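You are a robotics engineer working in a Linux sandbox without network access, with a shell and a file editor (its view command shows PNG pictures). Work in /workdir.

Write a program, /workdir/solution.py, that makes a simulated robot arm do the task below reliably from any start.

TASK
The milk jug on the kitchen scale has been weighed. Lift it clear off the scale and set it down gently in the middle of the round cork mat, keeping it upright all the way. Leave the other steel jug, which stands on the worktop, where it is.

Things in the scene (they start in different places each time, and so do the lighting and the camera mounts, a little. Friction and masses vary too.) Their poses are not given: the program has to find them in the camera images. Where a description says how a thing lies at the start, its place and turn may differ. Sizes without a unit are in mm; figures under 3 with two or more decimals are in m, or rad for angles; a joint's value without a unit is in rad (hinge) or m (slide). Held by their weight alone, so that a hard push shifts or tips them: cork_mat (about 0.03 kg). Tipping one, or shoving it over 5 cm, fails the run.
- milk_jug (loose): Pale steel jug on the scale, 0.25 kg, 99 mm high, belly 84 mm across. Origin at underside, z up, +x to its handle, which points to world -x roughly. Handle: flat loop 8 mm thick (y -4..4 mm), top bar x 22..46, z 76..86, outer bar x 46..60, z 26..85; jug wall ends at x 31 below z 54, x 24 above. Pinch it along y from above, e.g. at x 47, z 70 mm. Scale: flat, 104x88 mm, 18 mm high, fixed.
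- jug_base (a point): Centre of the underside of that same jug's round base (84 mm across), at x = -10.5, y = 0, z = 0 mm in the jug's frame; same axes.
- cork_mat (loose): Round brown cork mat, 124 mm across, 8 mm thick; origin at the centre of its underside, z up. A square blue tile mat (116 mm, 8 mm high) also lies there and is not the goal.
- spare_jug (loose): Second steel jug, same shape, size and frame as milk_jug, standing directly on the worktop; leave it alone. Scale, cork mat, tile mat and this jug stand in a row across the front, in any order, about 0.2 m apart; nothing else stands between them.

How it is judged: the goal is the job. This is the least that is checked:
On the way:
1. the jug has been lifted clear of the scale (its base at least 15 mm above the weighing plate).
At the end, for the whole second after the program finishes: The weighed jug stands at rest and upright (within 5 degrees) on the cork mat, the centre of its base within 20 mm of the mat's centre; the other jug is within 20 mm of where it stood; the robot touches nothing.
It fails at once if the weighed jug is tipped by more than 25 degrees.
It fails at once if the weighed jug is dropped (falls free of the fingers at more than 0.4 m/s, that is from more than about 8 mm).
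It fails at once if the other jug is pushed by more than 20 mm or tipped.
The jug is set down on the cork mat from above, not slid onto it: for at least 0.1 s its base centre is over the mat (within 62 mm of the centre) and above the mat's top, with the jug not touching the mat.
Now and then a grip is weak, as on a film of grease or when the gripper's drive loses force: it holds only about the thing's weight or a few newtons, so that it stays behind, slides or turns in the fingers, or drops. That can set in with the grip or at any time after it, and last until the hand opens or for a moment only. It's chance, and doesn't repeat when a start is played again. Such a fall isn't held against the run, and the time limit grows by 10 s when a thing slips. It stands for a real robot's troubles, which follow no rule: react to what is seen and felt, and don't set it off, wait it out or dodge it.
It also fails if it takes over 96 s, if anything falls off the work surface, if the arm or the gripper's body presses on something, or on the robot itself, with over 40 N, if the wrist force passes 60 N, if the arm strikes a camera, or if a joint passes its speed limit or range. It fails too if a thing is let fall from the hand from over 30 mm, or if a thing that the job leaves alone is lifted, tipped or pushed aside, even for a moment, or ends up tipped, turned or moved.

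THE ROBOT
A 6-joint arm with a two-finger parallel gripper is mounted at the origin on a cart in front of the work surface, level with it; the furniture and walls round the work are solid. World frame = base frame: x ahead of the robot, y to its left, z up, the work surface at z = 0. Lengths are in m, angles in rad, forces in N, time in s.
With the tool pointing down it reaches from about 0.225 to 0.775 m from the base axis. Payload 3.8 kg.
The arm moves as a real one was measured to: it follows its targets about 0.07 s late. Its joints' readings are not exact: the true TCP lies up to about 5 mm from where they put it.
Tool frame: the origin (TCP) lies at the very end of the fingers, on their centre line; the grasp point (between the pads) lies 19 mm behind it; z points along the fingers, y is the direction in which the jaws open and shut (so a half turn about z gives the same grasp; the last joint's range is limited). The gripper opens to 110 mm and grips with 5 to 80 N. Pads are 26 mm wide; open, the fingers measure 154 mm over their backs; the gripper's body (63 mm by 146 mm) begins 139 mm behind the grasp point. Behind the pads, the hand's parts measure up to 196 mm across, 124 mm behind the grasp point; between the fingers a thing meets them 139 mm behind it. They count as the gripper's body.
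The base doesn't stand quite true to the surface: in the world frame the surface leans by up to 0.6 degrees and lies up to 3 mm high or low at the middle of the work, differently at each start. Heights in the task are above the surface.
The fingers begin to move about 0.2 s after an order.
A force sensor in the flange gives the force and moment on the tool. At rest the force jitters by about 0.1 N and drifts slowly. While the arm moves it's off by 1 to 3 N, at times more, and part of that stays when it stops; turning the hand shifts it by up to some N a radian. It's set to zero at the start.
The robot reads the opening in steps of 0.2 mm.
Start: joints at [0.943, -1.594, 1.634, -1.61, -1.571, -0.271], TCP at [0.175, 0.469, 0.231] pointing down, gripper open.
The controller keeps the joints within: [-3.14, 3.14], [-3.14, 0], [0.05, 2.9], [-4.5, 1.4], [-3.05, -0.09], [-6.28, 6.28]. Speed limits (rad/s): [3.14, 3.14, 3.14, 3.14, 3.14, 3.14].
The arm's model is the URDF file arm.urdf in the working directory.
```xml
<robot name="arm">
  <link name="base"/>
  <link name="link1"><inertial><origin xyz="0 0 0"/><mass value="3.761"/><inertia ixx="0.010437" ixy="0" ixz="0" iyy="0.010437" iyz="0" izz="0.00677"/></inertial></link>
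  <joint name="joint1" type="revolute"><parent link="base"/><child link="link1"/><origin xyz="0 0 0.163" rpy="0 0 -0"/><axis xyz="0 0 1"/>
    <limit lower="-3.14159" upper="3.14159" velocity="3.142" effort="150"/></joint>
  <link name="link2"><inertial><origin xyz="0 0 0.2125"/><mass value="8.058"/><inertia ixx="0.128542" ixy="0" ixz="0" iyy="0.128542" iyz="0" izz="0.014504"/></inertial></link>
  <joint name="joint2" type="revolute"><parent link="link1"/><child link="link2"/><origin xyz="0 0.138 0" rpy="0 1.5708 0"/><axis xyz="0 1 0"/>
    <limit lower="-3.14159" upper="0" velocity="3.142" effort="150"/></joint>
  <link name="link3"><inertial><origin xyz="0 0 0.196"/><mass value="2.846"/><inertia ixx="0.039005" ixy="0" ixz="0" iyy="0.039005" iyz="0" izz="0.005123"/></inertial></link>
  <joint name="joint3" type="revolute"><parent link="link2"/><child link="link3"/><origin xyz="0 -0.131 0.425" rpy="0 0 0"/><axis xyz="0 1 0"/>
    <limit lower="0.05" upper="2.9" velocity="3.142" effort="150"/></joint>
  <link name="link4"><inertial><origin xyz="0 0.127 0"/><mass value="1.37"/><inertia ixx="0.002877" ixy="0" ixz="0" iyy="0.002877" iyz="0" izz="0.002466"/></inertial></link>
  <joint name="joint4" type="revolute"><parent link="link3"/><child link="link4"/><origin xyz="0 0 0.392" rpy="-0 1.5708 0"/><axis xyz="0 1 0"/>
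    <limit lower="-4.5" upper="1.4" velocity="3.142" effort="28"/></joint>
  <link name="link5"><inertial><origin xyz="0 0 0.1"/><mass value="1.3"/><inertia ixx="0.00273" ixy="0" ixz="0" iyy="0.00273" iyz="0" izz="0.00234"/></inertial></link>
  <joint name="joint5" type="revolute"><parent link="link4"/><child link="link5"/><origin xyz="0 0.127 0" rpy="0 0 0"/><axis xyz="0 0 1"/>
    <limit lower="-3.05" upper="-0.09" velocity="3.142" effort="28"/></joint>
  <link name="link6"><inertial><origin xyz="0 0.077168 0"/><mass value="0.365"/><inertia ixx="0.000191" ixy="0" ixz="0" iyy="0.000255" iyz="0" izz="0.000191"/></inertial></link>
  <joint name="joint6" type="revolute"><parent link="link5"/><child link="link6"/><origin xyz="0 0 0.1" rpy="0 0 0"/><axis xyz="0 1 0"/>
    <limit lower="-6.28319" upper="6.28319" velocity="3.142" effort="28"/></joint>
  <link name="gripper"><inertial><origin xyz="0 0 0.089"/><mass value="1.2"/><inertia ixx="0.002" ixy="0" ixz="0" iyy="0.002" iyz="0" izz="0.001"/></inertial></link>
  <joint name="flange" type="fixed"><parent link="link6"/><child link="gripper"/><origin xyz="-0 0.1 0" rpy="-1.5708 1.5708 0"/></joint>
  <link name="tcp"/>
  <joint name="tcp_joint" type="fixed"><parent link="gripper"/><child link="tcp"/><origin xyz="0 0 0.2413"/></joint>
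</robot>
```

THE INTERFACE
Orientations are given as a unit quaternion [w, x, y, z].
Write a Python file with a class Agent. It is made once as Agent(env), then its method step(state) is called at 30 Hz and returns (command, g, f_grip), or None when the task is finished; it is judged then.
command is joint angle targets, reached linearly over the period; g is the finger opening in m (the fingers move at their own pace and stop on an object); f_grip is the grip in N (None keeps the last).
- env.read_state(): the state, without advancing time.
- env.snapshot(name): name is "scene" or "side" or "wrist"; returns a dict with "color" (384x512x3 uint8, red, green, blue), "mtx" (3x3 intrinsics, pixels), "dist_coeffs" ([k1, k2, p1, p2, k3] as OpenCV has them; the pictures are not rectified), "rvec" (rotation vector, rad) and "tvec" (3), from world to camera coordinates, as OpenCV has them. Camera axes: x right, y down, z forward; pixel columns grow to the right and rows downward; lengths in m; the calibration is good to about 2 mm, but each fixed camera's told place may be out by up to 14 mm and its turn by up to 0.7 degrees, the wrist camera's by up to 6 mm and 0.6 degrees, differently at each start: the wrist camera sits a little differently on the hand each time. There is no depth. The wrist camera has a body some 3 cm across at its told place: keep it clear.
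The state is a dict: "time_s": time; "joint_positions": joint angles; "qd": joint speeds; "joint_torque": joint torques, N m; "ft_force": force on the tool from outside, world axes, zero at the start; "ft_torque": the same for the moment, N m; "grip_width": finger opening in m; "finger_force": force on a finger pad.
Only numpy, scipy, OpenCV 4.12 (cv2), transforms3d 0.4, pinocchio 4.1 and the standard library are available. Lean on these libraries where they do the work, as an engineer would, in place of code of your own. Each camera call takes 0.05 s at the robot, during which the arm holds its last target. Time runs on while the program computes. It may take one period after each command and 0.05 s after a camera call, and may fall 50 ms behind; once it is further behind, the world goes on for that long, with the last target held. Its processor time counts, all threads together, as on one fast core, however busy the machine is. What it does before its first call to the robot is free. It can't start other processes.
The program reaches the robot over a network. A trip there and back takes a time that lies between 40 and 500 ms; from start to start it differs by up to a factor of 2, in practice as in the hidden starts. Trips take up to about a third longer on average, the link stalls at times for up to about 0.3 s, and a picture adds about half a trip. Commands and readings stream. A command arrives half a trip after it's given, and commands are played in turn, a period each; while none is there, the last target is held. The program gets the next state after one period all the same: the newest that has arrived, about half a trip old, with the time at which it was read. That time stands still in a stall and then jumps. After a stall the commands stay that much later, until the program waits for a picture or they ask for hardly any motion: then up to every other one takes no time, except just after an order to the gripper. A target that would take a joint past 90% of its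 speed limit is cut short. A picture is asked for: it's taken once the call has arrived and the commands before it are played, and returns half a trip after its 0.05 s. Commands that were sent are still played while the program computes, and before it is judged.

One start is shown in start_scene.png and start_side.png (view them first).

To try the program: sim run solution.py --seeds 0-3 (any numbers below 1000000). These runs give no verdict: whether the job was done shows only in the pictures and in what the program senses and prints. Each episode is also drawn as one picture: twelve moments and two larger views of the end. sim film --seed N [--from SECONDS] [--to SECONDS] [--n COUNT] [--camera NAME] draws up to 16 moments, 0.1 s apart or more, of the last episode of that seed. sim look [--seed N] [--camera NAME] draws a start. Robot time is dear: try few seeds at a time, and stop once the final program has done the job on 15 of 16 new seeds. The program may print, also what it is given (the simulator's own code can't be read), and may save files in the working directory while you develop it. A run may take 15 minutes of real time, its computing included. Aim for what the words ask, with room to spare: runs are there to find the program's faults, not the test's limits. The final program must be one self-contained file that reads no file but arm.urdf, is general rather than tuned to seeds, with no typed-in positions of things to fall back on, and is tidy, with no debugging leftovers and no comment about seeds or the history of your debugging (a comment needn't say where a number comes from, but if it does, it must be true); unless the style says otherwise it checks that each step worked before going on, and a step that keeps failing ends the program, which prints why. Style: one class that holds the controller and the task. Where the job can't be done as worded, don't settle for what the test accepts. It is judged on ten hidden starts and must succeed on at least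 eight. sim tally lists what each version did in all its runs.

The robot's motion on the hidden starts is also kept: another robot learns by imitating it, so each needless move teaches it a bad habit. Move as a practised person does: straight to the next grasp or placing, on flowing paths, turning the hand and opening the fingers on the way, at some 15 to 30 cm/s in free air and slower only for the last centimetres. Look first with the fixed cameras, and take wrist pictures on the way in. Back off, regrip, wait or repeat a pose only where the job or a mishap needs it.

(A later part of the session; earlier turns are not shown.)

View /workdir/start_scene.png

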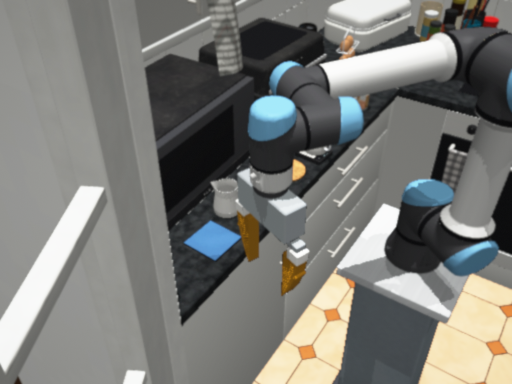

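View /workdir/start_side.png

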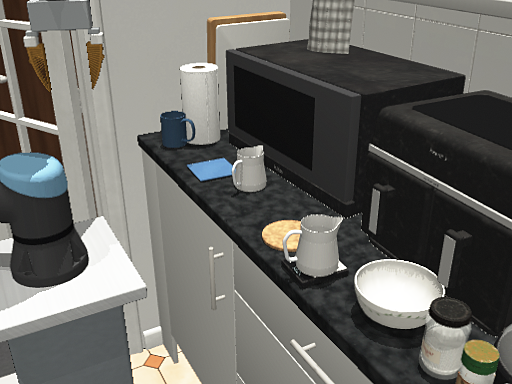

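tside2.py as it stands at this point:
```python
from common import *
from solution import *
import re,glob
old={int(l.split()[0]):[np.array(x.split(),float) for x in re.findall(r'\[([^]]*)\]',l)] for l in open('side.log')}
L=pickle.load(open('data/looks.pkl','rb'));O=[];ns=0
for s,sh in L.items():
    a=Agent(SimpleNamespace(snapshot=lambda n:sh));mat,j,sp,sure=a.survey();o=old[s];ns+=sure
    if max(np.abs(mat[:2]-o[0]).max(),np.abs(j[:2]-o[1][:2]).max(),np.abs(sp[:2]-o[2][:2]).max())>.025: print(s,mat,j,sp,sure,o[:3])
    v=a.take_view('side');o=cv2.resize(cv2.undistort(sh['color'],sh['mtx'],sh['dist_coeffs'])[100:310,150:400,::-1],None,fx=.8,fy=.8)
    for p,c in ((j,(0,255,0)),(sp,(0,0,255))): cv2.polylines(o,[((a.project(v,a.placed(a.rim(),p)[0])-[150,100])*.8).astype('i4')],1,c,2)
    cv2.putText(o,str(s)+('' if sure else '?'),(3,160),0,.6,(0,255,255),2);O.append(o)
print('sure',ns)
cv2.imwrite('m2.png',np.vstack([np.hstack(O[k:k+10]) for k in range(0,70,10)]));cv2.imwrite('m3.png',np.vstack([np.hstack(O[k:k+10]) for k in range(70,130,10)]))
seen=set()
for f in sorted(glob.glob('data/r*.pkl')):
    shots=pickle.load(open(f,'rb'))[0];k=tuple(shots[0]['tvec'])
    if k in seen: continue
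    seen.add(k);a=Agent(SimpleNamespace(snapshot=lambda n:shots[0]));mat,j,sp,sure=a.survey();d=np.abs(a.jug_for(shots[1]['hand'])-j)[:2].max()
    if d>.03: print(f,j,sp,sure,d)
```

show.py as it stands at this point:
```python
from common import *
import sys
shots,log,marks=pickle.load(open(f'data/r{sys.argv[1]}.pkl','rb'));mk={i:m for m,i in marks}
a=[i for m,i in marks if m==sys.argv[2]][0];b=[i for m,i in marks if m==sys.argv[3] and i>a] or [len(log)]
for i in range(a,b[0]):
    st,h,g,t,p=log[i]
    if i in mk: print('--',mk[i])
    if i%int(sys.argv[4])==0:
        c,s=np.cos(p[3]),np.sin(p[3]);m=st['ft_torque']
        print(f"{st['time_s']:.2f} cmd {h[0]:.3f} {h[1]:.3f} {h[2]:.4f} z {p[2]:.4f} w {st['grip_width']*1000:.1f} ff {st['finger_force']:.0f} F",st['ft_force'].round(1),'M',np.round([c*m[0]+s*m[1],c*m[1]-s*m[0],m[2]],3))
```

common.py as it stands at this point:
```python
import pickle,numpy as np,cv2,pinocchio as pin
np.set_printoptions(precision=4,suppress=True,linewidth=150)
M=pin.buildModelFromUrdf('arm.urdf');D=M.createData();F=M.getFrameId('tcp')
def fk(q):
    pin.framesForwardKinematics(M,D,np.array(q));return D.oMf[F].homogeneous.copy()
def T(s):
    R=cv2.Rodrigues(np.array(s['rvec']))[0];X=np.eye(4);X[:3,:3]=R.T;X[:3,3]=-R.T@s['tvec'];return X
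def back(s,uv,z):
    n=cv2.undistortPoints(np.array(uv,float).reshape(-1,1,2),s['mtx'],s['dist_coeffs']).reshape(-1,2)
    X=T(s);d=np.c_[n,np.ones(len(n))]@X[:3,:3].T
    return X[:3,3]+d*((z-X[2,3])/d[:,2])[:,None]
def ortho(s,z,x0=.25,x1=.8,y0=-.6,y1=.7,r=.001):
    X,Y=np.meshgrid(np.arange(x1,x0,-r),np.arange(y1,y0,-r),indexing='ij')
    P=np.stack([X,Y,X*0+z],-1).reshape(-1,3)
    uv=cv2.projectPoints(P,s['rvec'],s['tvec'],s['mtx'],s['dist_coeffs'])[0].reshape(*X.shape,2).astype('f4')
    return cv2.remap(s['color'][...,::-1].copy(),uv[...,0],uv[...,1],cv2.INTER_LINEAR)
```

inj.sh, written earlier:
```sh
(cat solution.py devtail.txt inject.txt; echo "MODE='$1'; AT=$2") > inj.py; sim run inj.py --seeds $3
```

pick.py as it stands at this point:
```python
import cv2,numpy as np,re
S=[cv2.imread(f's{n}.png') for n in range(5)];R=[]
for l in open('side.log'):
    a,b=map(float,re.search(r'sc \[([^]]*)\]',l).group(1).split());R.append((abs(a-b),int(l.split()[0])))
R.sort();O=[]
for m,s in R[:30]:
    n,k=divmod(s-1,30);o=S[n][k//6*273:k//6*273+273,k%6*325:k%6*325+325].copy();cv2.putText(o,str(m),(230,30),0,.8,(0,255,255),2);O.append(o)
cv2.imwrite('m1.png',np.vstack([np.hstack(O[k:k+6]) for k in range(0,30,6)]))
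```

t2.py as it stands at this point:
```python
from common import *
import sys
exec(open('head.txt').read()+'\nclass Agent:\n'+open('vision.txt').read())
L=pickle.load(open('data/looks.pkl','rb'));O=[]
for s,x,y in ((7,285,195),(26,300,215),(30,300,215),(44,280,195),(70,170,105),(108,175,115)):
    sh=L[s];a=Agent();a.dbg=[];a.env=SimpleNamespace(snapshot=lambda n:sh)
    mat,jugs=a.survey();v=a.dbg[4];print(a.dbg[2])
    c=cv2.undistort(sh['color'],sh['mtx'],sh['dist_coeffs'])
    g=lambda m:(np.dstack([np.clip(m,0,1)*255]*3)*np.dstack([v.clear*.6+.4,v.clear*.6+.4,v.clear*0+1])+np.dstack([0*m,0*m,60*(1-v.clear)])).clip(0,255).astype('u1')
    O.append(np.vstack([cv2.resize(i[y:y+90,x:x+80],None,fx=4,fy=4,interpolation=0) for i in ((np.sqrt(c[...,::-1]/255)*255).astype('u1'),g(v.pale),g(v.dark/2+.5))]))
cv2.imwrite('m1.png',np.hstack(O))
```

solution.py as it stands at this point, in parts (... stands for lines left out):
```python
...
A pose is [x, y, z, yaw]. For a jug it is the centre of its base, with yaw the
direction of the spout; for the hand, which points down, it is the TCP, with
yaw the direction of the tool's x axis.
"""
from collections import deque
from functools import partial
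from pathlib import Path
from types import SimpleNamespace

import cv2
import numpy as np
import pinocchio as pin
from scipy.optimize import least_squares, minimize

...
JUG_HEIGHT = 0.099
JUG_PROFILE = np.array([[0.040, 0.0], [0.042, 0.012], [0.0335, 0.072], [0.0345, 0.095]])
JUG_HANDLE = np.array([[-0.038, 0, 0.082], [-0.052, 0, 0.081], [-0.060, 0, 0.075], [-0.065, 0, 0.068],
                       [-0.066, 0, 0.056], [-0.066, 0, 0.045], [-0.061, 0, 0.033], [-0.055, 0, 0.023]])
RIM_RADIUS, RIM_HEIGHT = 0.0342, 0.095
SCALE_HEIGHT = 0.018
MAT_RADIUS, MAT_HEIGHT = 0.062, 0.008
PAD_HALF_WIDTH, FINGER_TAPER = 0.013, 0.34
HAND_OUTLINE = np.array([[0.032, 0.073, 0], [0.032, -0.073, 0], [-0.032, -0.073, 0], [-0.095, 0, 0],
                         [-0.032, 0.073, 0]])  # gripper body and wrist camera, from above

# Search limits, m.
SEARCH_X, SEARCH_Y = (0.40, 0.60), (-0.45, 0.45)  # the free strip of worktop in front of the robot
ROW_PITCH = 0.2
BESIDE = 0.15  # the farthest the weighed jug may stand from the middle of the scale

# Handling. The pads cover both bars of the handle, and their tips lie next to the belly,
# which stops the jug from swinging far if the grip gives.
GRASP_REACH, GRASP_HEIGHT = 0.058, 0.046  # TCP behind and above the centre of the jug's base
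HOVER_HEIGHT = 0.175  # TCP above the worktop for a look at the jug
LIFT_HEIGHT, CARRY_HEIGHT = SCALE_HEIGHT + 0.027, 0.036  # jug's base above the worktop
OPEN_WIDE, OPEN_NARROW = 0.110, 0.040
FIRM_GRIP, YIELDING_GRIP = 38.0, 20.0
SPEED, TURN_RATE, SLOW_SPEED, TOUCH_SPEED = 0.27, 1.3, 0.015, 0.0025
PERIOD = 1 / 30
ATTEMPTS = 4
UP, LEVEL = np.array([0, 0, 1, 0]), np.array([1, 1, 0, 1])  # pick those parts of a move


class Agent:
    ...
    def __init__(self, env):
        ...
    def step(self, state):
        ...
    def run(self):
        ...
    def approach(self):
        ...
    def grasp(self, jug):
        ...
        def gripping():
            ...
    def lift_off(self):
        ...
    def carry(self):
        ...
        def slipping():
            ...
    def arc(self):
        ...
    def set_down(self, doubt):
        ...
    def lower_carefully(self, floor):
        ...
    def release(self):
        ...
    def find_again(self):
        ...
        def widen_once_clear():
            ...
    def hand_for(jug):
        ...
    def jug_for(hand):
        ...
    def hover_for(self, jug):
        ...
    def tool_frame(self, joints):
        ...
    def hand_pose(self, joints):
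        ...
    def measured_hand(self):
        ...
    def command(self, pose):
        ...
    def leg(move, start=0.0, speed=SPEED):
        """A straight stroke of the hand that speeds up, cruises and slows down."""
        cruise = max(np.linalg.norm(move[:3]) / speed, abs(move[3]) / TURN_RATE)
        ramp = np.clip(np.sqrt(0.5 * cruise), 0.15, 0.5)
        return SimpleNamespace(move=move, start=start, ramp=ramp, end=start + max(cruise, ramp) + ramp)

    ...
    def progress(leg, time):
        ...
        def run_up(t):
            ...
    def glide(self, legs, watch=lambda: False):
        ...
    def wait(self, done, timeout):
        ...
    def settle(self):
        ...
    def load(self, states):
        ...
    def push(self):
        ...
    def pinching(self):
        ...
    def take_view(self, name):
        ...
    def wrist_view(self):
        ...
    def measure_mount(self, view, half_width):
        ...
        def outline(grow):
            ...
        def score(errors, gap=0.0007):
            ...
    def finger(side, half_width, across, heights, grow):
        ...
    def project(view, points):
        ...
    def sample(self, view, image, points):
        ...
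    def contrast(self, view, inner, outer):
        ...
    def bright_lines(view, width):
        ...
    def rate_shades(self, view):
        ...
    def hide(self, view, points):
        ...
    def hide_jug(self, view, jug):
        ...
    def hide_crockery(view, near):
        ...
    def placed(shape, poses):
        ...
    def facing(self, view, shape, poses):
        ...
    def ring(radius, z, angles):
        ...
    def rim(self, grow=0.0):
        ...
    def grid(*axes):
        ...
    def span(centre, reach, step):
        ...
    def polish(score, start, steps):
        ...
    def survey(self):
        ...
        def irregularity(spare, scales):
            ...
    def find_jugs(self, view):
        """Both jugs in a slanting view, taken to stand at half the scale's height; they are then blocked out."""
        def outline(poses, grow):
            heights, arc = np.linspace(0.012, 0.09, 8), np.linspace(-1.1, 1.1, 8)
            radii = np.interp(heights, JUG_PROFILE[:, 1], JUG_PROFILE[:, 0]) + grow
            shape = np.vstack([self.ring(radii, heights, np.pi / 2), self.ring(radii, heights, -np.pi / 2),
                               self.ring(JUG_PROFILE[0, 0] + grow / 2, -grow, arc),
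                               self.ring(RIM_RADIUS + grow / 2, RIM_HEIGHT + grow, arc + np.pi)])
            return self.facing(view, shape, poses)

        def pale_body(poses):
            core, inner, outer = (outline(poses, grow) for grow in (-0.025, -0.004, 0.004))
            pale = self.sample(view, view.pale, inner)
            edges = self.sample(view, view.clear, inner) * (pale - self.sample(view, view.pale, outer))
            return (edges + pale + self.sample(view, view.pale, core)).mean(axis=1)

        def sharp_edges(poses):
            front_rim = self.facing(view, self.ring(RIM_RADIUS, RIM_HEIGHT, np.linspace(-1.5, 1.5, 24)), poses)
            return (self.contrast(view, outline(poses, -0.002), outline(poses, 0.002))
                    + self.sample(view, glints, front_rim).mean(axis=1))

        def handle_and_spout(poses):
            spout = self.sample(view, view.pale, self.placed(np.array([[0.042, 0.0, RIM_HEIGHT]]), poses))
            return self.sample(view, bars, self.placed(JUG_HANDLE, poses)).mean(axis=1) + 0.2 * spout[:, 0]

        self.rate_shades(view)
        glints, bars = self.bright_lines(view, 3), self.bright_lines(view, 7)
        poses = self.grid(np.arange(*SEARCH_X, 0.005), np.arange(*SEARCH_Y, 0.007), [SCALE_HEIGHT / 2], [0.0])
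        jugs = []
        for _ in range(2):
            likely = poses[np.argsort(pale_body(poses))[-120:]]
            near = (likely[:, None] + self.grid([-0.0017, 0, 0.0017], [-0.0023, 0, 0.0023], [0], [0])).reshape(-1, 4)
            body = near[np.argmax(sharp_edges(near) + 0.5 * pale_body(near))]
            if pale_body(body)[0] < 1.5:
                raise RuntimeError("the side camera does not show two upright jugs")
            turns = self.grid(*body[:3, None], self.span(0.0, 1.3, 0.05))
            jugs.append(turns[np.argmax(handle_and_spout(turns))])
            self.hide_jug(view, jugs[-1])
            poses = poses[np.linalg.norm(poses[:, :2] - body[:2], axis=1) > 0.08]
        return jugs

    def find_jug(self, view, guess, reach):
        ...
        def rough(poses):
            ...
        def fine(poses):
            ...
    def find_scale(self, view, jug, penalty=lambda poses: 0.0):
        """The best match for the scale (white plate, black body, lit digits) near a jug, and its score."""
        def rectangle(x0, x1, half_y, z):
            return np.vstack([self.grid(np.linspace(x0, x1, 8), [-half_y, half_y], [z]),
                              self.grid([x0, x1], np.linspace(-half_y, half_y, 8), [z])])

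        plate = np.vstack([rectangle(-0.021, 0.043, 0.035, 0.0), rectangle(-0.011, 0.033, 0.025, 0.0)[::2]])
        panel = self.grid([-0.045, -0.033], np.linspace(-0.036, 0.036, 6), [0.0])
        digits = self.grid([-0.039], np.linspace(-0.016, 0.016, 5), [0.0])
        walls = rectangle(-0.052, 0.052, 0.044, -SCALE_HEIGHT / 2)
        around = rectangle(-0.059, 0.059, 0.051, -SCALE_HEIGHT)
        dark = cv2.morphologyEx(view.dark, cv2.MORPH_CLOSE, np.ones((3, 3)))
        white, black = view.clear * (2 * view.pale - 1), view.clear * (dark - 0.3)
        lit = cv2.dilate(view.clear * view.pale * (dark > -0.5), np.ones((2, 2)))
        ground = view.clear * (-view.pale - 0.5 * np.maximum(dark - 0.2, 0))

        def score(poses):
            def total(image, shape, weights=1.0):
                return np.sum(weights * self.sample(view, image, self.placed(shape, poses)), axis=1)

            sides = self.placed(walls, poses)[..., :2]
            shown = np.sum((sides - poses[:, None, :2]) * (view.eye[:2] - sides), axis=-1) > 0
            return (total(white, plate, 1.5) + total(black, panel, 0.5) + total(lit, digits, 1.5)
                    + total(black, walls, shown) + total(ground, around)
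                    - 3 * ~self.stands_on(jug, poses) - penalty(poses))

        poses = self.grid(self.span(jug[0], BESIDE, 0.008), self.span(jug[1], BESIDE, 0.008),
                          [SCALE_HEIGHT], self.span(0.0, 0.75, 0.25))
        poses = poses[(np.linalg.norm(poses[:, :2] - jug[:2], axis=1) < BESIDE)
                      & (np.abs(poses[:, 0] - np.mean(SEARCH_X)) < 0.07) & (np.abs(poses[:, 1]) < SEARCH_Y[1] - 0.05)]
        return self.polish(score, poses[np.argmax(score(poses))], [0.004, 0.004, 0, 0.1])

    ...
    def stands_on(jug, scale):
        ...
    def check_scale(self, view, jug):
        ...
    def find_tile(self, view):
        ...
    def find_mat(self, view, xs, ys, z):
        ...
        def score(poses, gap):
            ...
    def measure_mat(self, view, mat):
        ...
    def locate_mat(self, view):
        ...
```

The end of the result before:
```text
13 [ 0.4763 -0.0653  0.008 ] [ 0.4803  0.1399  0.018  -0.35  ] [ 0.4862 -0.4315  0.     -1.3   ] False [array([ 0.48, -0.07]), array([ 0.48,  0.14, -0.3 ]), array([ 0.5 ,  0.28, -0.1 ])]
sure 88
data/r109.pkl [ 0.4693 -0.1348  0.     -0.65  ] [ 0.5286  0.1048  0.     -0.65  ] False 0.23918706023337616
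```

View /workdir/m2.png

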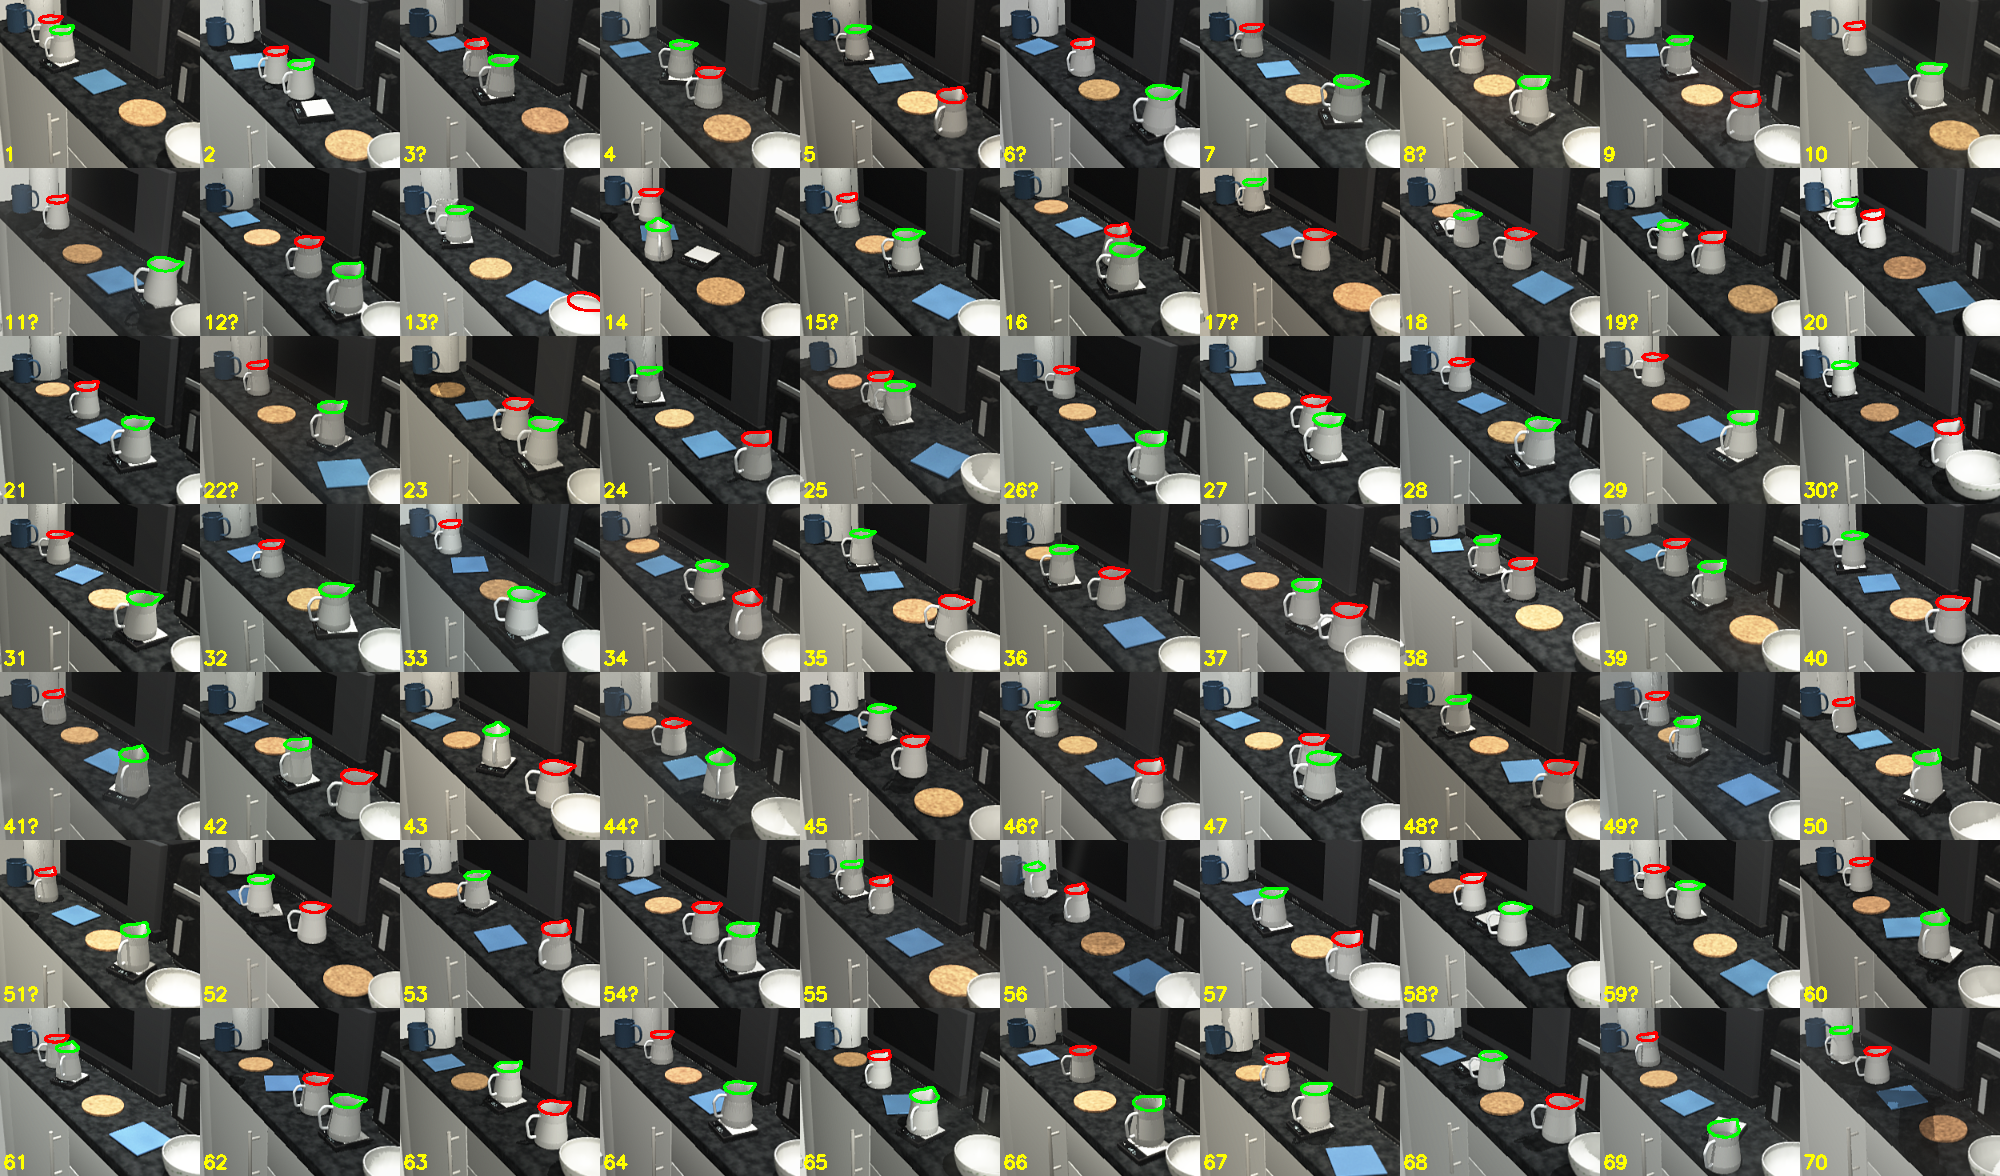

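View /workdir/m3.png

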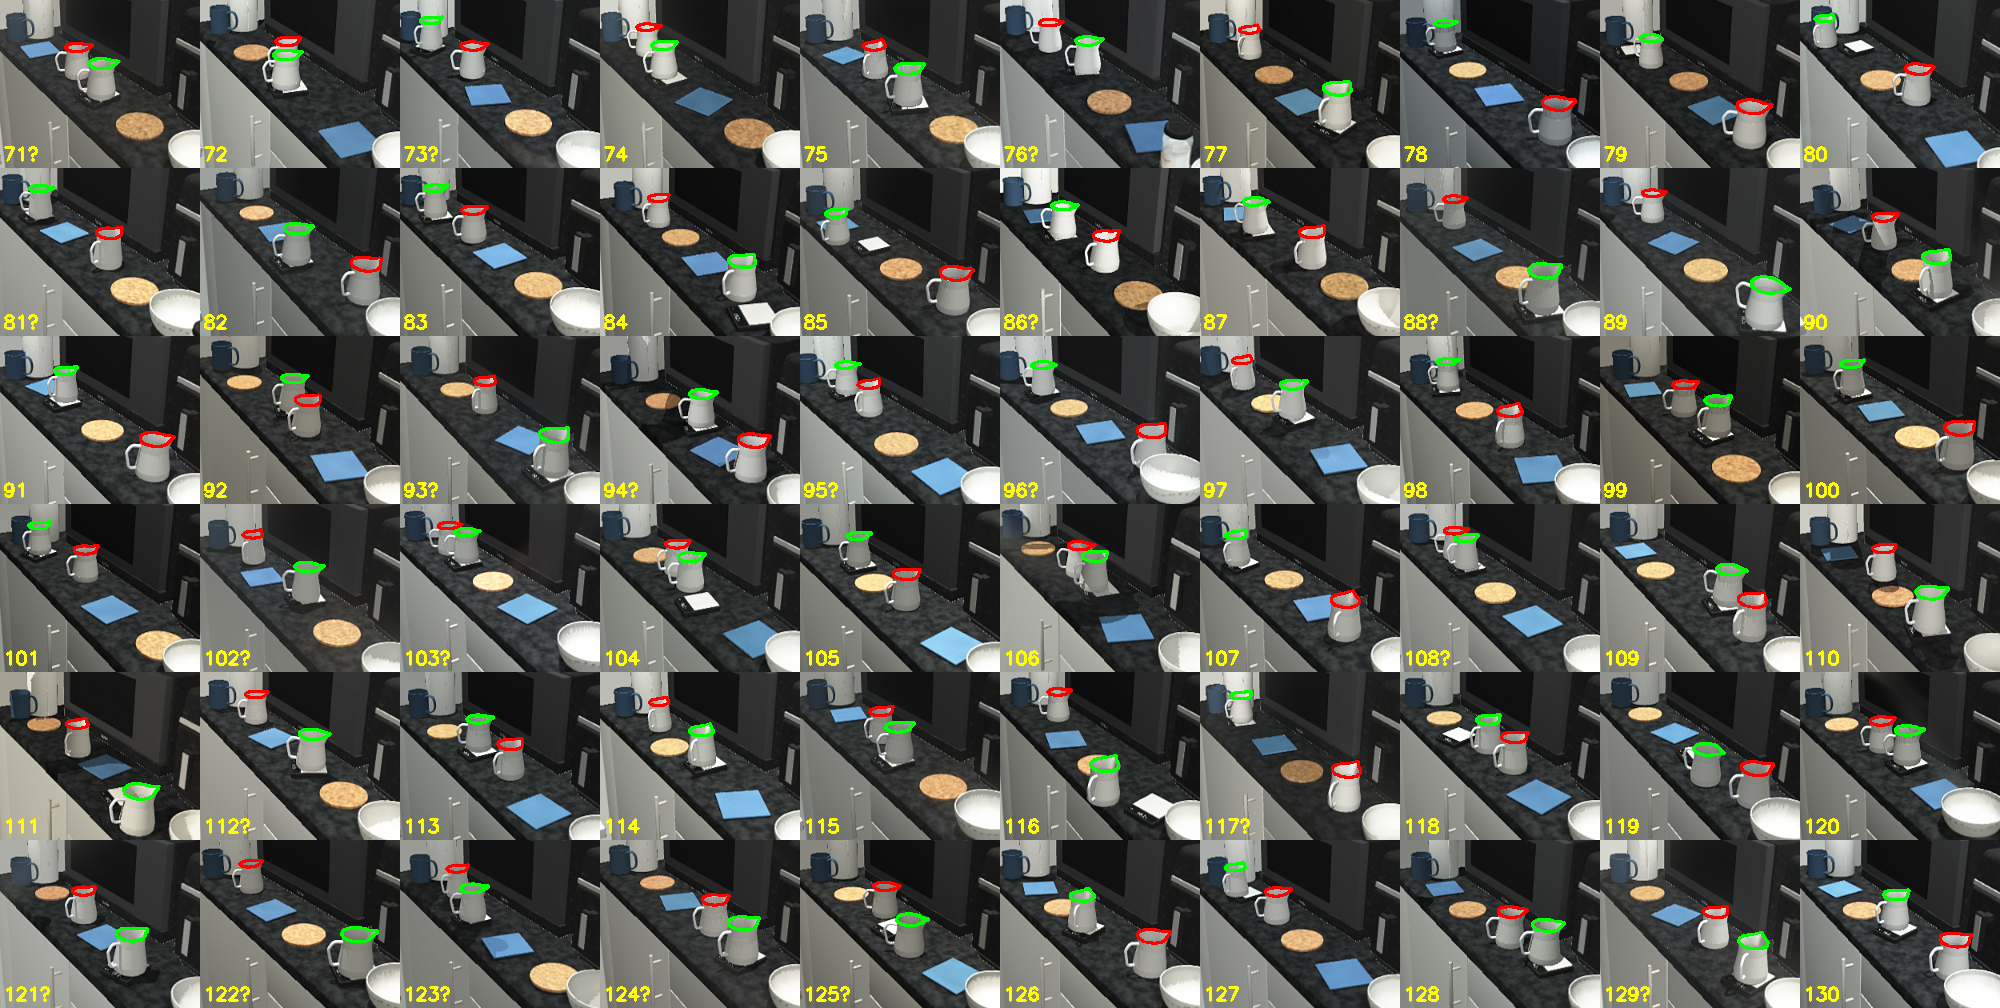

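```bash
cd /workdir; python - <<'E'
s=open('solution.py').read()
s=s.replace("[-120:]]","[-250:]]")
s=s.replace("(np.abs(poses[:, 1]) < SEARCH_Y[1] - 0.05)]","(np.abs(poses[:, 1]) < 0.9 * SEARCH_Y[1])]")
open('solution.py','w').write(s)
E
OMP_NUM_THREADS=1 python tside2.py; sed -i 's/(-0.45, 0.45)/(-0.42, 0.45)/' solution.py; OMP_NUM_THREADS=1 python tside2.py
(cat solution.py devtail.txt; cat <<'E'
_B3=Agent
class Agent(_B3):
    def survey(s):
        m,j,sp,_=super().survey(); return m,sp,j,False
E
) > inj.py; sim run inj.py --seeds 21,27; cat solution.py devtail.txt > dev.py; sim run dev.py --seeds 125,89
```

```text
13 [ 0.4763 -0.0653  0.008 ] [ 0.4803  0.1399  0.018  -0.35  ] [ 0.4862 -0.4315  0.     -1.3   ] False [array([ 0.48, -0.07]), array([ 0.48,  0.14, -0.3 ]), array([ 0.5 ,  0.28, -0.1 ])]
sure 88
data/r109.pkl [ 0.4693 -0.1348  0.     -0.65  ] [ 0.5286  0.1048  0.     -0.65  ] False 0.23918706023337616
sure 88
data/r109.pkl [ 0.4693 -0.1351  0.     -0.65  ] [ 0.5286  0.1044  0.     -0.65  ] False 0.23949201611127677
seed 21: ran (21.13 s, 0.78 s of it while the program computed)
  peaks (forces smoothed over 0.04 s; joint_speed as a share of its limit): {'wrist_N': 7.31, 'joint_speed': 0.59}
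  printed:
    side [0.4978 0.3263 0.008 ] [ 0.4737 -0.2116  0.018  -0.1   ] [0.5099 0.0972 0.     0.2   ] True
     jug [0.5338 0.1273 0.0011 0.2307]
     scale False False
     jug [ 0.499  -0.1918  0.0196 -0.0502]
     scale True False
    lift True [-3.1273  0.1492]
    carry True [-2.7979  0.1469] shifted True hseen True
    touch 0.014 doubt [0.0036]
     jug [ 0.5213  0.3688  0.0072 -0.0723]
    end [ 0.5213  0.3688  0.0072 -0.0723]
    The jug stands on the cork mat, 3 mm from its centre.
    saved 113 mat [0.5247 0.3689 0.008 ]
seed 27: ran (19.99 s, 1.06 s of it while the program computed)
  peaks (forces smoothed over 0.04 s; joint_speed as a share of its limit): {'wrist_N': 15.91, 'joint_speed': 0.48}
  printed:
    side [0.5135 0.1479 0.008 ] [ 0.4785 -0.2214  0.018   0.    ] [ 0.5321 -0.0754  0.     -0.15  ] True
     jug [ 0.5383 -0.0707  0.0019 -0.1549]
     jug [ 0.4873 -0.2145  0.0214  0.0376]
     scale False False
     jug [ 0.4865 -0.2161  0.0185  0.0627]
     jug None
     scale True False
    lift True [-2.2257  0.1046]
    carry True [-2.161   0.1153] shifted False hseen True
    touch -0.0003 doubt [0.0031]
     jug [0.5254 0.1652 0.0113 0.0681]
    end [0.5254 0.1652 0.0113 0.0681]
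    The jug stands on the cork mat, 2 mm from its centre.
    saved 112 mat [0.525  0.1668 0.0101]
seed 21 drawn, picture: /workdir/pics/film_47_21.png
seed 27 drawn, picture: /workdir/pics/film_47_27.png
2 run
seed 125: ran (18.04 s, 0.67 s of it while the program computed)
  peaks (forces smoothed over 0.04 s; joint_speed as a share of its limit): {'wrist_N': 8.64, 'joint_speed': 0.43}
  printed:
    side [0.4937 0.2837 0.008 ] [ 0.4693 -0.1351  0.     -0.65  ] [ 0.5286  0.1044  0.     -0.65  ] False
     jug [ 0.4765 -0.1296 -0.0008 -0.5835]
     jug [ 0.5325  0.1126  0.0011 -0.4823]
     scale False True
    No jug stands on the scale; taking the one beside it.
    lift True [-3.3083  0.1576]
    carry True [-2.8513  0.1564] shifted False hseen True
    touch 0.001 doubt [0.0033]
     jug [ 0.5042  0.3077  0.0081 -0.5787]
    end [ 0.5042  0.3077  0.0081 -0.5787]
    The jug stands on the cork mat, 1 mm from its centre.
    saved 115 mat [0.5048 0.3082 0.0079]
seed 89: ran (15.88 s, 0.47 s of it while the program computed)
  peaks (forces smoothed over 0.04 s; joint_speed as a share of its limit): {'wrist_N': 13.1, 'joint_speed': 0.38}
  printed:
    side [ 0.5171 -0.0889  0.008 ] [ 0.4886 -0.3744  0.018  -1.    ] [ 0.5572  0.3272  0.     -0.5   ] True
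     jug [ 0.4846 -0.3804  0.0187 -0.9788]
    lift True [-2.6847  0.1185]
    carry True [-2.2322  0.1078] shifted False hseen True
    touch 0.0016 doubt [0.0029]
     jug [ 0.5071 -0.1026  0.0096 -0.7904]
    end [ 0.5071 -0.1026  0.0096 -0.7904]
    The jug stands on the cork mat, 1 mm from its centre.
    saved 114 mat [ 0.5077 -0.1019  0.0088]
seed 89 drawn, picture: /workdir/pics/film_49_89.png
seed 125 drawn, picture: /workdir/pics/film_49_125.png
2 run
```

```bash
cd /workdir; python show.py 113 carry rise 4 | cut -c1-120; sim film --seed 21 --from 11.5 --to 19 --n 12 --camera side
cat > t4.py <<'E'
from common import *
import re
src=open('solution.py').read().replace('(-0.42, 0.45)','(-0.52, 0.52)')
old={int(l.split()[0]):[np.array(x.split(),float) for x in re.findall(r'\[([^]]*)\]',l)] for l in open('side.log')}
L=pickle.load(open('data/looks.pkl','rb'))
import sys
for name,rep in dict(base=[],g2=[('+ self.sample(view, glints, front_rim)','+ 2 * self.sample(view, glints, front_rim)')],
   p0=[('0.5 * pale_body(near)','0.2 * pale_body(near)')],
   hide=[('        glints, bars = self.bright_lines(view, 3), self.bright_lines(view, 7)\n','        glints, bars = self.bright_lines(view, 3), self.bright_lines(view, 7)\n        fine=cv2.blur(glints,(5,5))\n'),('0.5 * pale_body(near)','0.5 * pale_body(near) - 0.5*self.sample(view,view.pale*view.clear,outline(near,0.015)[:,:24]).mean(axis=1)')]).items():
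    s=src
    for a,b in rep: s=s.replace(a,b)
    G={'__file__':'solution.py'};exec(s,G);bad=[]
    for k,sh in L.items():
        a=G['Agent'](G['SimpleNamespace'](snapshot=lambda n:sh));J=a.find_jugs(a.take_view('side'));o=old[k]
        y=sorted(j[1] for j in J);t=sorted([o[1][1],o[2][1]])
        if np.abs(np.subtract(y,t)).max()>.045: bad.append((k,np.round(y,2).tolist()))
    print(name,bad)
E
OMP_NUM_THREADS=1 python t4.py
```

```text
-- carry
9.83 cmd 0.441 -0.189 0.0792 z 0.0692 w 4.5 ff 38 F [-2.7  0.2 -3.2] M [-0.054  0.08   0.049]
9.83 cmd 0.441 -0.189 0.0862 z 0.0692 w 4.5 ff 38 F [-2.7  0.2 -3.2] M [-0.054  0.08   0.049]
10.11 cmd 0.441 -0.185 0.1036 z 0.0733 w 4.5 ff 38 F [-2.4  0.3 -2.8] M [-0.05   0.084  0.047]
10.24 cmd 0.442 -0.168 0.1286 z 0.0748 w 4.5 ff 38 F [-2.6  0.  -2.6] M [-0.055  0.078  0.041]
10.38 cmd 0.443 -0.138 0.1528 z 0.0749 w 4.5 ff 38 F [-2.4  0.3 -3.4] M [-0.053  0.084  0.047]
10.51 cmd 0.445 -0.102 0.1687 z 0.0765 w 4.5 ff 38 F [-2.5 -0.3 -3.5] M [-0.05   0.078  0.055]
10.62 cmd 0.447 -0.066 0.1742 z 0.0781 w 4.5 ff 38 F [-2.1  0.3 -2.8] M [-0.05   0.082  0.048]
10.75 cmd 0.448 -0.030 0.1746 z 0.0808 w 4.5 ff 38 F [-2.5  0.4 -3.7] M [-0.05   0.116  0.045]
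10.93 cmd 0.450 0.005 0.1746 z 0.0984 w 4.5 ff 38 F [-3.2 -0.5 -3.6] M [-0.286  0.088  0.039]
11.01 cmd 0.451 0.041 0.1746 z 0.1109 w 4.5 ff 38 F [-3.3 -1.1 -3.6] M [-0.342  0.093  0.048]
11.14 cmd 0.453 0.077 0.1746 z 0.1364 w 4.5 ff 38 F [-2.7 -1.4 -2.9] M [-0.294  0.079  0.052]
11.33 cmd 0.455 0.113 0.1746 z 0.1654 w 4.5 ff 38 F [-2.5 -0.2 -1.9] M [-0.044  0.083  0.053]
11.43 cmd 0.456 0.149 0.1746 z 0.1719 w 4.5 ff 38 F [-2.9  0.  -2.2] M [-0.013  0.091  0.064]
11.58 cmd 0.458 0.185 0.1746 z 0.1744 w 4.5 ff 38 F [-2.8  0.9 -2.7] M [-0.023  0.096  0.055]
11.72 cmd 0.459 0.221 0.1745 z 0.1744 w 4.5 ff 38 F [-2.6  0.3 -3.4] M [-0.025  0.086  0.053]
11.85 cmd 0.461 0.257 0.1704 z 0.1743 w 4.5 ff 38 F [-2.5  0.  -2.7] M [-0.02   0.097  0.063]
12.02 cmd 0.462 0.287 0.1564 z 0.1744 w 2.7 ff 38 F [-2.6  0.6 -1.8] M [-0.028  0.001  0.054]
12.12 cmd 0.463 0.305 0.1334 z 0.1744 w 2.7 ff 38 F [-3.2 -0.6 -2.6] M [-0.015  0.074  0.076]
12.27 cmd 0.463 0.309 0.1089 z 0.1744 w 2.7 ff 38 F [-3.2  0.  -2.8] M [-0.009  0.074  0.068]
12.40 cmd 0.463 0.309 0.0914 z 0.1744 w 2.7 ff 38 F [-2.2 -0.3 -2.7] M [-0.02   0.077  0.061]
12.56 cmd 0.463 0.309 0.0843 z 0.1742 w 2.7 ff 38 F [-2.1  0.4 -2.1] M [-0.018  0.079  0.059]
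12.67 cmd 0.463 0.309 0.0836 z 0.1717 w 2.7 ff 38 F [-3.5  0.4 -1.5] M [0.054 0.072 0.063]
-- lower
13.83 cmd 0.463 0.310 0.0836 z 0.0833 w 2.7 ff 38 F [-2.3  0.1 -2.5] M [-0.005  0.093  0.039]
13.96 cmd 0.464 0.318 0.0836 z 0.0833 w 2.7 ff 38 F [-2.3  0.3 -2.5] M [-0.003  0.091  0.036]
14.11 cmd 0.464 0.333 0.0836 z 0.0833 w 2.7 ff 38 F [-2.2  0.3 -2.6] M [-0.009  0.087  0.039]
14.24 cmd 0.465 0.350 0.0836 z 0.0833 w 2.7 ff 38 F [-2.3  0.3 -2.5] M [-0.006  0.091  0.047]
14.38 cmd 0.466 0.364 0.0836 z 0.0833 w 2.7 ff 38 F [-2.2  0.1 -2.5] M [-0.026  0.092  0.04 ]
14.43 cmd 0.466 0.370 0.0836 z 0.0833 w 2.7 ff 38 F [-2.5  0.  -2.7] M [-0.075  0.091  0.047]
14.56 cmd 0.466 0.371 0.0836 z 0.0833 w 2.7 ff 38 F [-2.5 -0.8 -2.3] M [-0.163  0.087  0.051]
-- careful
14.72 cmd 0.466 0.371 0.0816 z 0.0833 w 2.7 ff 38 F [-2.9 -1.  -2.9] M [-0.097  0.076  0.062]
14.90 cmd 0.466 0.371 0.0796 z 0.0833 w 2.7 ff 38 F [-3.3  0.8 -2.6] M [0.097 0.071 0.063]
14.97 cmd 0.466 0.371 0.0776 z 0.0833 w 2.7 ff 38 F [-2.1  0.8 -2.7] M [0.151 0.089 0.06 ]
15.11 cmd 0.466 0.371 0.0756 z 0.0833 w 2.7 ff 38 F [-2.3  1.  -2.5] M [0.154 0.093 0.063]
15.28 cmd 0.466 0.371 0.0736 z 0.0829 w 4.1 ff 20 F [-2.1 -0.  -2.7] M [0.012 0.066 0.061]
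15.44 cmd 0.466 0.371 0.0716 z 0.0807 w 4.1 ff 20 F [-2.1 -0.4 -3.1] M [0.009 0.077 0.052]
15.55 cmd 0.466 0.371 0.0696 z 0.0798 w 4.1 ff 20 F [-2.2  0.2 -2.2] M [0.012 0.071 0.051]
15.68 cmd 0.466 0.371 0.0676 z 0.0779 w 4.1 ff 20 F [-2.1  0.4 -2.3] M [0.005 0.091 0.047]
15.82 cmd 0.466 0.371 0.0656 z 0.0759 w 4.1 ff 20 F [-2.5  0.2 -2.3] M [0.006 0.097 0.059]
15.97 cmd 0.466 0.371 0.0636 z 0.0736 w 4.2 ff 20 F [-2.8  0.5 -0.9] M [-0.008  0.175  0.04 ]
16.10 cmd 0.466 0.371 0.0616 z 0.0719 w 4.2 ff 20 F [-3.3  0.3  1.3] M [-0.017  0.275  0.04 ]
16.23 cmd 0.466 0.371 0.0596 z 0.0701 w 4.2 ff 20 F [-3.8  0.4  3.2] M [-0.015  0.353  0.04 ]
-- open
16.37 cmd 0.466 0.371 0.0586 z 0.0682 w 4.2 ff 20 F [-4.2  0.3  4.4] M [-0.023  0.405  0.042]
16.50 cmd 0.466 0.371 0.0586 z 0.0663 w 4.2 ff 20 F [-5.2  0.2  5.8] M [-0.009  0.437  0.053]
16.56 cmd 0.466 0.371 0.0586 z 0.0655 w 4.2 ff 20 F [-5.3  0.2  6.5] M [-0.018  0.472  0.044]
16.64 cmd 0.466 0.371 0.0586 z 0.0643 w 4.2 ff 20 F [-5.5  0.2  6.8] M [-0.011  0.458  0.052]
16.91 cmd 0.466 0.371 0.0586 z 0.0604 w 4.2 ff 20 F [-5.4  0.2  7. ] M [-0.009  0.421  0.049]
16.92 cmd 0.466 0.371 0.0586 z 0.0603 w 4.1 ff 20 F [-5.3  0.1  6.6] M [-0.035  0.426  0.049]
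17.03 cmd 0.466 0.371 0.0586 z 0.0591 w 4.1 ff 20 F [-5.1  0.5  6.9] M [-0.046  0.417  0.032]
picture: /workdir/pics/part_4_21.png
base [(13, [-0.44, 0.16])]
g2 []
p0 []
hide []
```

```bash
cd /workdir; sim run inj.py --seeds 21 | grep -E 'seed|carry|touch|stands'; sed -i 's/+ self.sample(view, glints, front_rim)/+ 2 * self.sample(view, glints, front_rim)/' solution.py; OMP_NUM_THREADS=1 python tside2.py
```

View /workdir/pics/part_4_21.png

```text
seed 21: ran (19.88 s, 0.63 s of it while the program computed)
    carry True [-2.6333  0.1537] shifted False hseen True
    touch 0.02 doubt [0.0036]
    The jug stands on the cork mat, 4 mm from its centre.
seed 21 drawn, picture: /workdir/pics/film_50_21.png
sure 90
data/r109.pkl [ 0.4693 -0.1351  0.     -0.65  ] [ 0.5286  0.1044  0.     -0.65  ] False 0.23949201611127677
data/r112.pkl [ 0.4769 -0.2236  0.018   0.    ] [ 0.5304 -0.0777  0.     -0.2   ] True 0.14825418267631368
data/r113.pkl [ 0.4737 -0.2139  0.018  -0.15  ] [0.5082 0.0926 0.     0.2   ] True 0.31118426422456286
```

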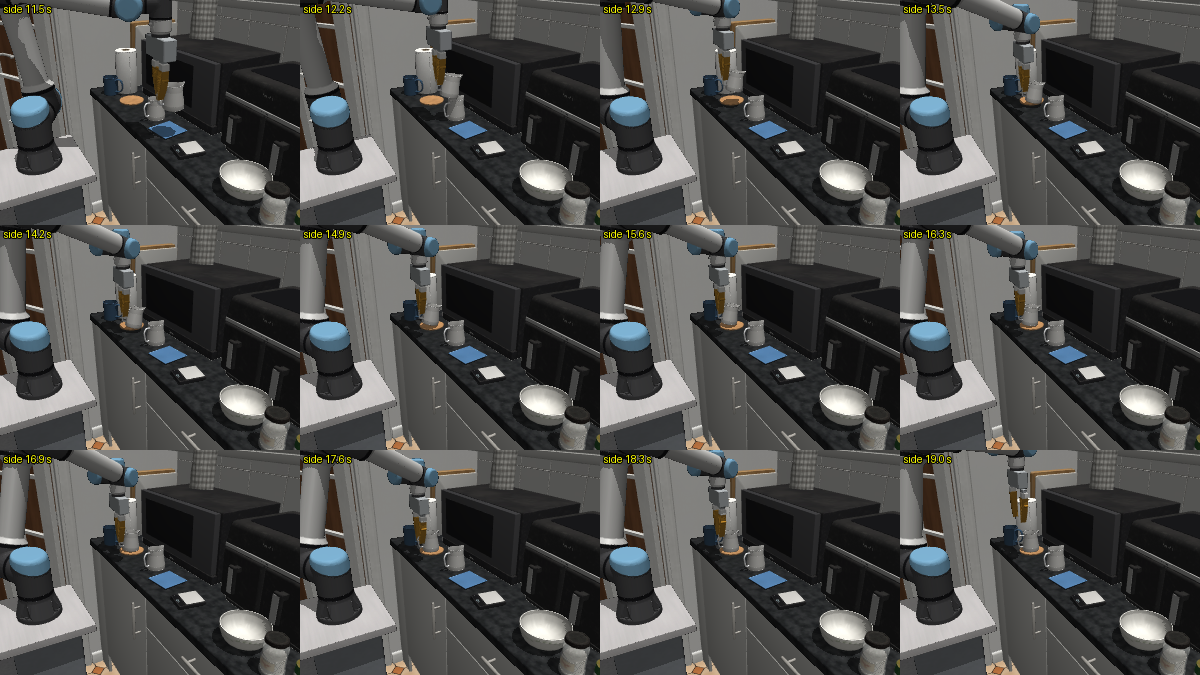

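```bash
cd /workdir; cat > exp.txt <<'E'

_B=Agent
class Agent(_B):
    def run(s):
        global GRASP_REACH,GRASP_HEIGHT,FIRM_GRIP
        jug=yield from s.approach()
        for GRASP_REACH,GRASP_HEIGHT,FIRM_GRIP in CONF:
            yield from s.grasp(jug); z=s.hand[2]
            yield from s.glide([s.leg(UP*0.03,speed=.08)])
            W=[];t0=s.state['time_s']
            def w():
                x=round(s.state['grip_width']*1e3,1)
                if not W or W[-1][1]!=x: W.append((round(s.state['time_s']-t0,1),x))
            for d in (1,-1,1,-1): yield from s.glide([s.leg(np.array([0,.04*d,0,0]),speed=.1)],w)
            yield from s.wait(w,2.0)
            first=[]
            def c():
                w()
                if not first and s.load([s.state])[0]-s.free_load[0]>-1: first.append(s.measured_hand()[2]-z)
            yield from s.glide([s.leg(UP*(z+.0003-s.hand[2]),speed=.04)],c)
            yield from s.wait(c,.7)
            print((GRASP_REACH,GRASP_HEIGHT,FIRM_GRIP),'widths',W,'sag',np.round(first,4))
            s.opening=OPEN_NARROW
            yield from s.wait(lambda:False,.4)
            s.last_held=jug
            _,jug=yield from s.find_again()
E
(cat solution.py exp.txt; echo "CONF=[(.058,.046,38),(.058,.046,70),(.058,.051,38),(.058,.051,60),(.055,.051,45),(.059,.055,45)]") > inj.py; sim run inj.py --seeds 21,12
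```

```text
seed 21: ran (86.03 s, 0.76 s of it while the program computed)
  peaks (forces smoothed over 0.04 s; joint_speed as a share of its limit): {'wrist_N': 3.57, 'joint_speed': 0.49}
  printed:
    (0.058, 0.046, 38) widths [(0.0, 4.4)] sag [0.0004]
    (0.058, 0.046, 70) widths [(0.0, 3.9)] sag [0.0002]
    (0.058, 0.051, 38) widths [(0.0, 4.4)] sag [0.0003]
    (0.058, 0.051, 60) widths [(0.0, 3.9)] sag [0.0002]
    (0.055, 0.051, 45) widths [(0.0, 4.1)] sag [0.0002]
    (0.059, 0.055, 45) widths [(0.0, 4.1)] sag [0.0002]
seed 12: ran (83.31 s, 0.82 s of it while the program computed)
  peaks (forces smoothed over 0.04 s; joint_speed as a share of its limit): {'wrist_N': 3.82, 'joint_speed': 0.51}
  printed:
    (0.058, 0.046, 38) widths [(0.0, 4.5)] sag [0.0004]
    (0.058, 0.046, 70) widths [(0.0, 3.9)] sag [0.0003]
    (0.058, 0.051, 38) widths [(0.0, 4.4)] sag [0.0004]
    (0.058, 0.051, 60) widths [(0.0, 3.9)] sag [0.0003]
    (0.055, 0.051, 45) widths [(0.0, 4.1)] sag [0.0003]
    (0.059, 0.055, 45) widths [(0.0, 4.2)] sag [0.0003]
seed 12 drawn, picture: /workdir/pics/film_52_12.png
seed 21 drawn, picture: /workdir/pics/film_52_21.png
2 run
```

```bash
cd /workdir; python show.py 116 lower rise 3 | cut -c1-110 | head -20; sed -i 's/FIRM_GRIP, YIELDING_GRIP = 38.0/FIRM_GRIP, YIELDING_GRIP = 60.0/' solution.py; (cat solution.py devtail.txt; cat <<'E'
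_B3=Agent
class Agent(_B3):
    def survey(s):
        m,j,sp,_=super().survey(); return m,sp,j,False
E
) > inj.py; sim run inj.py --seeds 21 | grep -E 'seed|peaks|carry|touch|stands'; sh inj.sh slide 22 4 | grep -E 'seed|peaks|carry|touch|stands'; sh inj.sh drop 10 3 | grep -E 'seed|peaks|carry|touch|The|Stop'
```

```text
-- lower
13.73 cmd 0.463 0.311 0.0845 z 0.0842 w 4.5 ff 38 F [-2.2  0.3 -2.6] M [-0.005  0.105  0.047]
13.83 cmd 0.463 0.314 0.0845 z 0.0842 w 4.5 ff 38 F [-2.4  0.1 -2.5] M [0.    0.103 0.049]
13.93 cmd 0.464 0.322 0.0845 z 0.0842 w 4.5 ff 38 F [-2.3  0.2 -2.5] M [-0.007  0.107  0.048]
14.03 cmd 0.464 0.334 0.0845 z 0.0842 w 4.5 ff 38 F [-2.4  0.2 -2.4] M [-0.006  0.095  0.047]
14.14 cmd 0.465 0.347 0.0836 z 0.0842 w 4.5 ff 38 F [-2.5  0.2 -2.6] M [-0.011  0.102  0.048]
14.24 cmd 0.466 0.359 0.0806 z 0.0842 w 4.5 ff 38 F [-2.3  0.3 -2.5] M [-0.003  0.102  0.047]
14.34 cmd 0.466 0.367 0.0753 z 0.0842 w 4.5 ff 38 F [-2.3 -0.1 -2.5] M [-0.053  0.102  0.044]
14.40 cmd 0.466 0.371 0.0689 z 0.0842 w 4.5 ff 38 F [-2.5 -0.4 -2.4] M [-0.114  0.105  0.045]
14.46 cmd 0.466 0.372 0.0632 z 0.0842 w 4.5 ff 38 F [-2.1 -0.6 -2.8] M [-0.151  0.111  0.042]
14.56 cmd 0.466 0.372 0.0596 z 0.0841 w 4.5 ff 38 F [-2.5 -0.8 -2.3] M [-0.158  0.101  0.055]
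14.69 cmd 0.466 0.372 0.0583 z 0.0842 w 4.5 ff 38 F [-2.7 -0.1 -2.5] M [-0.079  0.096  0.049]
14.83 cmd 0.466 0.372 0.0582 z 0.0825 w 4.5 ff 38 F [-3.1  0.5 -2.1] M [0.095 0.1   0.072]
14.93 cmd 0.466 0.372 0.0579 z 0.0786 w 3.9 ff 27 F [-2.9  0.9 -0.9] M [ 0.079 -0.159  0.067]
14.97 cmd 0.466 0.372 0.0577 z 0.0765 w 2.9 ff 38 F [-1.3  0.9 -1. ] M [ 0.172 -0.239  0.073]
-- open
15.07 cmd 0.466 0.372 0.0577 z 0.0704 w 2.4 ff 38 F [-3.6  0.3  1.6] M [0.047 0.263 0.037]
15.22 cmd 0.466 0.372 0.0577 z 0.0625 w 2.6 ff 38 F [-3.7  0.1  0.8] M [-0.056  0.206  0.044]
15.34 cmd 0.466 0.372 0.0577 z 0.0588 w 2.6 ff 38 F [-3.4  0.   0.5] M [-0.059  0.21   0.031]
15.44 cmd 0.466 0.372 0.0577 z 0.0581 w 2.6 ff 38 F [-3.2 -0.3  0.8] M [-0.07   0.204  0.034]
seed 21: ran (22.33 s, 0.72 s of it while the program computed)
  peaks (forces smoothed over 0.04 s; joint_speed as a share of its limit): {'wrist_N': 15.32, 'joint_speed': 0.59}
    carry True [-2.8595  0.146 ] shifted False hseen True
    touch -0.0014 doubt [0.0036]
    The jug stands on the cork mat, 0 mm from its centre.
seed 21 drawn, picture: /workdir/pics/film_53_21.png
seed 4: ran (14.89 s, 0.47 s of it while the program computed)
  peaks (forces smoothed over 0.04 s; joint_speed as a share of its limit): {'wrist_N': 6.81, 'joint_speed': 0.47}
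    carry True [-2.5366  0.1159] shifted True hseen True
    touch 0.0189 doubt [0.0029]
    The jug stands on the cork mat, 10 mm from its centre.
seed 4 drawn, picture: /workdir/pics/film_54_4.png
seed 3: ran (24.89 s, 0.5 s of it while the program computed)
  peaks (forces smoothed over 0.04 s; joint_speed as a share of its limit): {'wrist_N': 12.47, 'joint_speed': 0.51}
    The jug slipped.
    carry False [10.6157  0.7133] shifted True hseen False
    The jug is not in place yet.
    carry True [-2.0102  0.1156] shifted False hseen True
    touch -0.0014 doubt [0.0075]
    The jug stands on the cork mat, 1 mm from its centre.
seed 3 drawn, picture: /workdir/pics/film_55_3.png
```

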